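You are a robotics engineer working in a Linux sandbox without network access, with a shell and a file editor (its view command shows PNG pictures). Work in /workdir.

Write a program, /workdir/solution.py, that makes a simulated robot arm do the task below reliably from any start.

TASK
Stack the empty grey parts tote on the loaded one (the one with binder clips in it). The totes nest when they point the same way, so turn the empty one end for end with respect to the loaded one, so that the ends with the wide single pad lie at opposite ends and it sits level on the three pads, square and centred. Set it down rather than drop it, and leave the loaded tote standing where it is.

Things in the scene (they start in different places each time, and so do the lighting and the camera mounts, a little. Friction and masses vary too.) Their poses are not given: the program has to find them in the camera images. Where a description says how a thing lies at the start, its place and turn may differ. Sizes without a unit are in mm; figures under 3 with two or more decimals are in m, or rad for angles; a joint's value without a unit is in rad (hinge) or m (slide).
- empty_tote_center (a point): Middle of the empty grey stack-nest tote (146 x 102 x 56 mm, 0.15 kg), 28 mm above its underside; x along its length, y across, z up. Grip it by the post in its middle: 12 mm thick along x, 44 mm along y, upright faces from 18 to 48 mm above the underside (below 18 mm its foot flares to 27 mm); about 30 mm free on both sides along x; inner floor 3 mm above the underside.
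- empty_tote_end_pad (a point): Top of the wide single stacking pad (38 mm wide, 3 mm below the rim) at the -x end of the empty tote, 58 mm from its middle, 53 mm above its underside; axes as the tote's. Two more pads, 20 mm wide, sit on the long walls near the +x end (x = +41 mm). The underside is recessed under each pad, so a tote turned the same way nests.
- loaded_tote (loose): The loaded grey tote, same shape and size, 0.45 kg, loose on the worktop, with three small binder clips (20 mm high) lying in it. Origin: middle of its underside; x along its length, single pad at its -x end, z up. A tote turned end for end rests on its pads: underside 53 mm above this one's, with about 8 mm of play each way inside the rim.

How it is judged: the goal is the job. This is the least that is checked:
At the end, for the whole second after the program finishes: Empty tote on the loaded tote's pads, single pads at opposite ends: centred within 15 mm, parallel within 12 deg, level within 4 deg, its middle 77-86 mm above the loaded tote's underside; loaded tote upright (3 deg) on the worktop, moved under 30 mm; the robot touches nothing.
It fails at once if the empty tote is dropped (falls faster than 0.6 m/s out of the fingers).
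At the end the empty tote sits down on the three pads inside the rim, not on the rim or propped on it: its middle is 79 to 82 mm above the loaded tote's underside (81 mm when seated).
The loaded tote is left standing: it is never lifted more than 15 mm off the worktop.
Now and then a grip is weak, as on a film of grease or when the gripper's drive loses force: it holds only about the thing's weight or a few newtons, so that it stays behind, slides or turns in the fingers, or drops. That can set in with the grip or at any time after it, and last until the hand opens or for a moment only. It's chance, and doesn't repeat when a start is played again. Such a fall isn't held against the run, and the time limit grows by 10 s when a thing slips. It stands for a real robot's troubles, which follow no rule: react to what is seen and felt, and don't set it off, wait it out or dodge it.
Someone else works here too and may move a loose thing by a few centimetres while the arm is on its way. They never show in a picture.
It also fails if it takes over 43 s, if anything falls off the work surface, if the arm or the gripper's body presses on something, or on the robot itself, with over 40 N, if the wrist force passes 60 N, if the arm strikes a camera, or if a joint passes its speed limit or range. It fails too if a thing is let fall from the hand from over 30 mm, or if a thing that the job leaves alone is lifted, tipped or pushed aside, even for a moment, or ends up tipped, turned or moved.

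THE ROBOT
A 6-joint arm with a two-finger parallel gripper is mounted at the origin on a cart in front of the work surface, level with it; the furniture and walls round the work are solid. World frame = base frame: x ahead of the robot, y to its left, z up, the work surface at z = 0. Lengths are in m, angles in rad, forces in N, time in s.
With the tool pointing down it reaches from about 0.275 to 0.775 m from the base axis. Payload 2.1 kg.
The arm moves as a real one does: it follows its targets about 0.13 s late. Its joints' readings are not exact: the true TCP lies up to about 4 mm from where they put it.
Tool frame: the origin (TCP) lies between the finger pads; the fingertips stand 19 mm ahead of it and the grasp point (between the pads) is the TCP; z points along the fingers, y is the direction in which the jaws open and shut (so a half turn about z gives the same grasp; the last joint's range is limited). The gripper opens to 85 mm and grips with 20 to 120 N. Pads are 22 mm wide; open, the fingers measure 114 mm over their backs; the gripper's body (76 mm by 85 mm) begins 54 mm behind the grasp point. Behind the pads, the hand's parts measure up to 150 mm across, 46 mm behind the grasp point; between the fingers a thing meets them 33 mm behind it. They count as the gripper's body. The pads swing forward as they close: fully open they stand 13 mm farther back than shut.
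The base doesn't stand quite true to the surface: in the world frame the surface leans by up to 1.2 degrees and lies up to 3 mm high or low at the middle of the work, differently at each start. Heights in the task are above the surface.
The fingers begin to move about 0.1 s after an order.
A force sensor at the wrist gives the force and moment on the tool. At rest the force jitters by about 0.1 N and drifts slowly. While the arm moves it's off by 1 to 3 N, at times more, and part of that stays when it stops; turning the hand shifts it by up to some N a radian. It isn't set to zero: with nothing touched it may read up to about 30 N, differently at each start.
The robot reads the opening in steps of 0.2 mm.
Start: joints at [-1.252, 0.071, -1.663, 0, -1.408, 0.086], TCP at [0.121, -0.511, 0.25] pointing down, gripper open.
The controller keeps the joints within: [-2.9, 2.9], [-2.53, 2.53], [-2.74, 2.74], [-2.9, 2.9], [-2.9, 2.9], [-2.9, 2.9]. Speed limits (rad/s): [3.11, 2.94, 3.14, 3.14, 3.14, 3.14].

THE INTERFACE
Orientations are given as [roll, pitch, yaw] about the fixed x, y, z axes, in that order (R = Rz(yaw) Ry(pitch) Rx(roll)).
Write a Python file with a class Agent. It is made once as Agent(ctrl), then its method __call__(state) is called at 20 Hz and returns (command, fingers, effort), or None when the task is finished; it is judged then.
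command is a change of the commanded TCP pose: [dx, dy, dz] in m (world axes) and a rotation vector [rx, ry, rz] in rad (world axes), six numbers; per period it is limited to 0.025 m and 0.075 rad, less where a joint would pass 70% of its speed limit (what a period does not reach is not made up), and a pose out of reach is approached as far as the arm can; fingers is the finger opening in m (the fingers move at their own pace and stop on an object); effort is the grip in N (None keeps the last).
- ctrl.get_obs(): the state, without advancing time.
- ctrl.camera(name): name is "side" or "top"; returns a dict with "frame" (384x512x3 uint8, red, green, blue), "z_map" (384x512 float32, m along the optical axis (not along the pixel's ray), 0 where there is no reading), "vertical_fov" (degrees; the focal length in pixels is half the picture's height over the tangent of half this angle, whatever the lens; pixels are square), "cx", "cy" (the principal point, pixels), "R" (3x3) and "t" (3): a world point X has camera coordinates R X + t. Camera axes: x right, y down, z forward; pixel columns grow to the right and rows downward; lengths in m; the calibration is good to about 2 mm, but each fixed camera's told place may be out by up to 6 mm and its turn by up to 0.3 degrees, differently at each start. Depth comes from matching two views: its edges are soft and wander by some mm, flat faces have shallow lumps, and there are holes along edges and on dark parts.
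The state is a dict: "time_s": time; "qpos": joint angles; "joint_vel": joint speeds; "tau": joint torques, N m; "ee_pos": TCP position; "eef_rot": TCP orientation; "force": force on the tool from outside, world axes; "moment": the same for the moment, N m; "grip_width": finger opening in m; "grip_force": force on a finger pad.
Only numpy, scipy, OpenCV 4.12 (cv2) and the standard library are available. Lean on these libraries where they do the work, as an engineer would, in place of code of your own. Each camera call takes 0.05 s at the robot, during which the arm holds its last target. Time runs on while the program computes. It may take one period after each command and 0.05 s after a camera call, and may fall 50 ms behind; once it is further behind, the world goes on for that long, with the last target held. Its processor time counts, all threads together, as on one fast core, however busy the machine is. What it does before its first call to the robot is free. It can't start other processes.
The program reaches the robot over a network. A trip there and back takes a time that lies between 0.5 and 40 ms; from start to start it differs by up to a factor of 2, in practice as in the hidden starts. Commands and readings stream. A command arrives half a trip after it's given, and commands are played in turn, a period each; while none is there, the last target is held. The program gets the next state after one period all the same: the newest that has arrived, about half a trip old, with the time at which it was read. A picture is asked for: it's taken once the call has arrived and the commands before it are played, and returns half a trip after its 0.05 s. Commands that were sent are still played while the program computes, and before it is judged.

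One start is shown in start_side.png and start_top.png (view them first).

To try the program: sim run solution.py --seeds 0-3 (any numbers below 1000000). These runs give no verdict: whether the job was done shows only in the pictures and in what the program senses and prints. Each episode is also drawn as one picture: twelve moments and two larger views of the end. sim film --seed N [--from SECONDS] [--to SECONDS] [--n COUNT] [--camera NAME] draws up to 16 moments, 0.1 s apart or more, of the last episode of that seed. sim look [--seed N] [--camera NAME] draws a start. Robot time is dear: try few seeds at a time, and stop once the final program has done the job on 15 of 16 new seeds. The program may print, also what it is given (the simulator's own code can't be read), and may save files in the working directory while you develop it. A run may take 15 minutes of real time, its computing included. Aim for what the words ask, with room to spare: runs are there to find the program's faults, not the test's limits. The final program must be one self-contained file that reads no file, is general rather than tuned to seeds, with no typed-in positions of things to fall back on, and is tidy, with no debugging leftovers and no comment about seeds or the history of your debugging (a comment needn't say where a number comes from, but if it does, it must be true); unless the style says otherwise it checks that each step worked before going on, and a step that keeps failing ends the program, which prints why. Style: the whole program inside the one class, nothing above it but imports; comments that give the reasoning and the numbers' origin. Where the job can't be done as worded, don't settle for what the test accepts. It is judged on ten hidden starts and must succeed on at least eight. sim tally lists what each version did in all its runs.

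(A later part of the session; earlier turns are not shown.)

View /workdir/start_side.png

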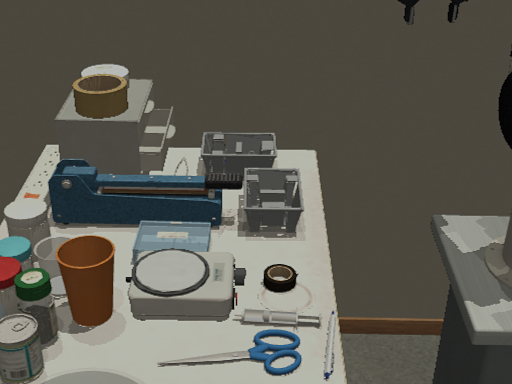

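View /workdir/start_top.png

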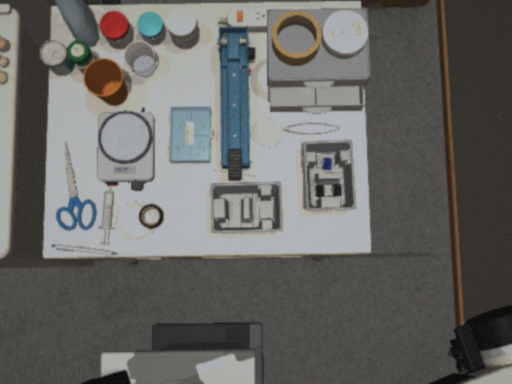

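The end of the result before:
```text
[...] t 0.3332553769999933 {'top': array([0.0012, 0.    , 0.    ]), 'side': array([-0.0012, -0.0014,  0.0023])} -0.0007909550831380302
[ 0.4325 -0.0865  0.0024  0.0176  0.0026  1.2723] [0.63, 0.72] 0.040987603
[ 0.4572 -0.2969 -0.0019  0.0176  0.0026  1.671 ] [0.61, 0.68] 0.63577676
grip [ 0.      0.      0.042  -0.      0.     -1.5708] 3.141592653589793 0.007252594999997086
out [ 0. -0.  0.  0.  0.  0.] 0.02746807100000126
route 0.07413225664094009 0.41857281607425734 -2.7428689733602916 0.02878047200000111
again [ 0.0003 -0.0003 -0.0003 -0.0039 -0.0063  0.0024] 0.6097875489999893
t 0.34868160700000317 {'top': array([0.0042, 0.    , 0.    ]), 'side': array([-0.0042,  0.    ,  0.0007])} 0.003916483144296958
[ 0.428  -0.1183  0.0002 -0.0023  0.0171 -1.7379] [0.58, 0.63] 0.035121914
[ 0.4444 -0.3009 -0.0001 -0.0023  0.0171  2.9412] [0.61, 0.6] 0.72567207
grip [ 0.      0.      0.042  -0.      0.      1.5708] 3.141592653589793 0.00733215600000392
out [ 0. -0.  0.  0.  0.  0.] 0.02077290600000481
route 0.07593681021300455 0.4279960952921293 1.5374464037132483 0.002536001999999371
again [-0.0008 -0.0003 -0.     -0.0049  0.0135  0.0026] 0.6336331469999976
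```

View /workdir/a.png

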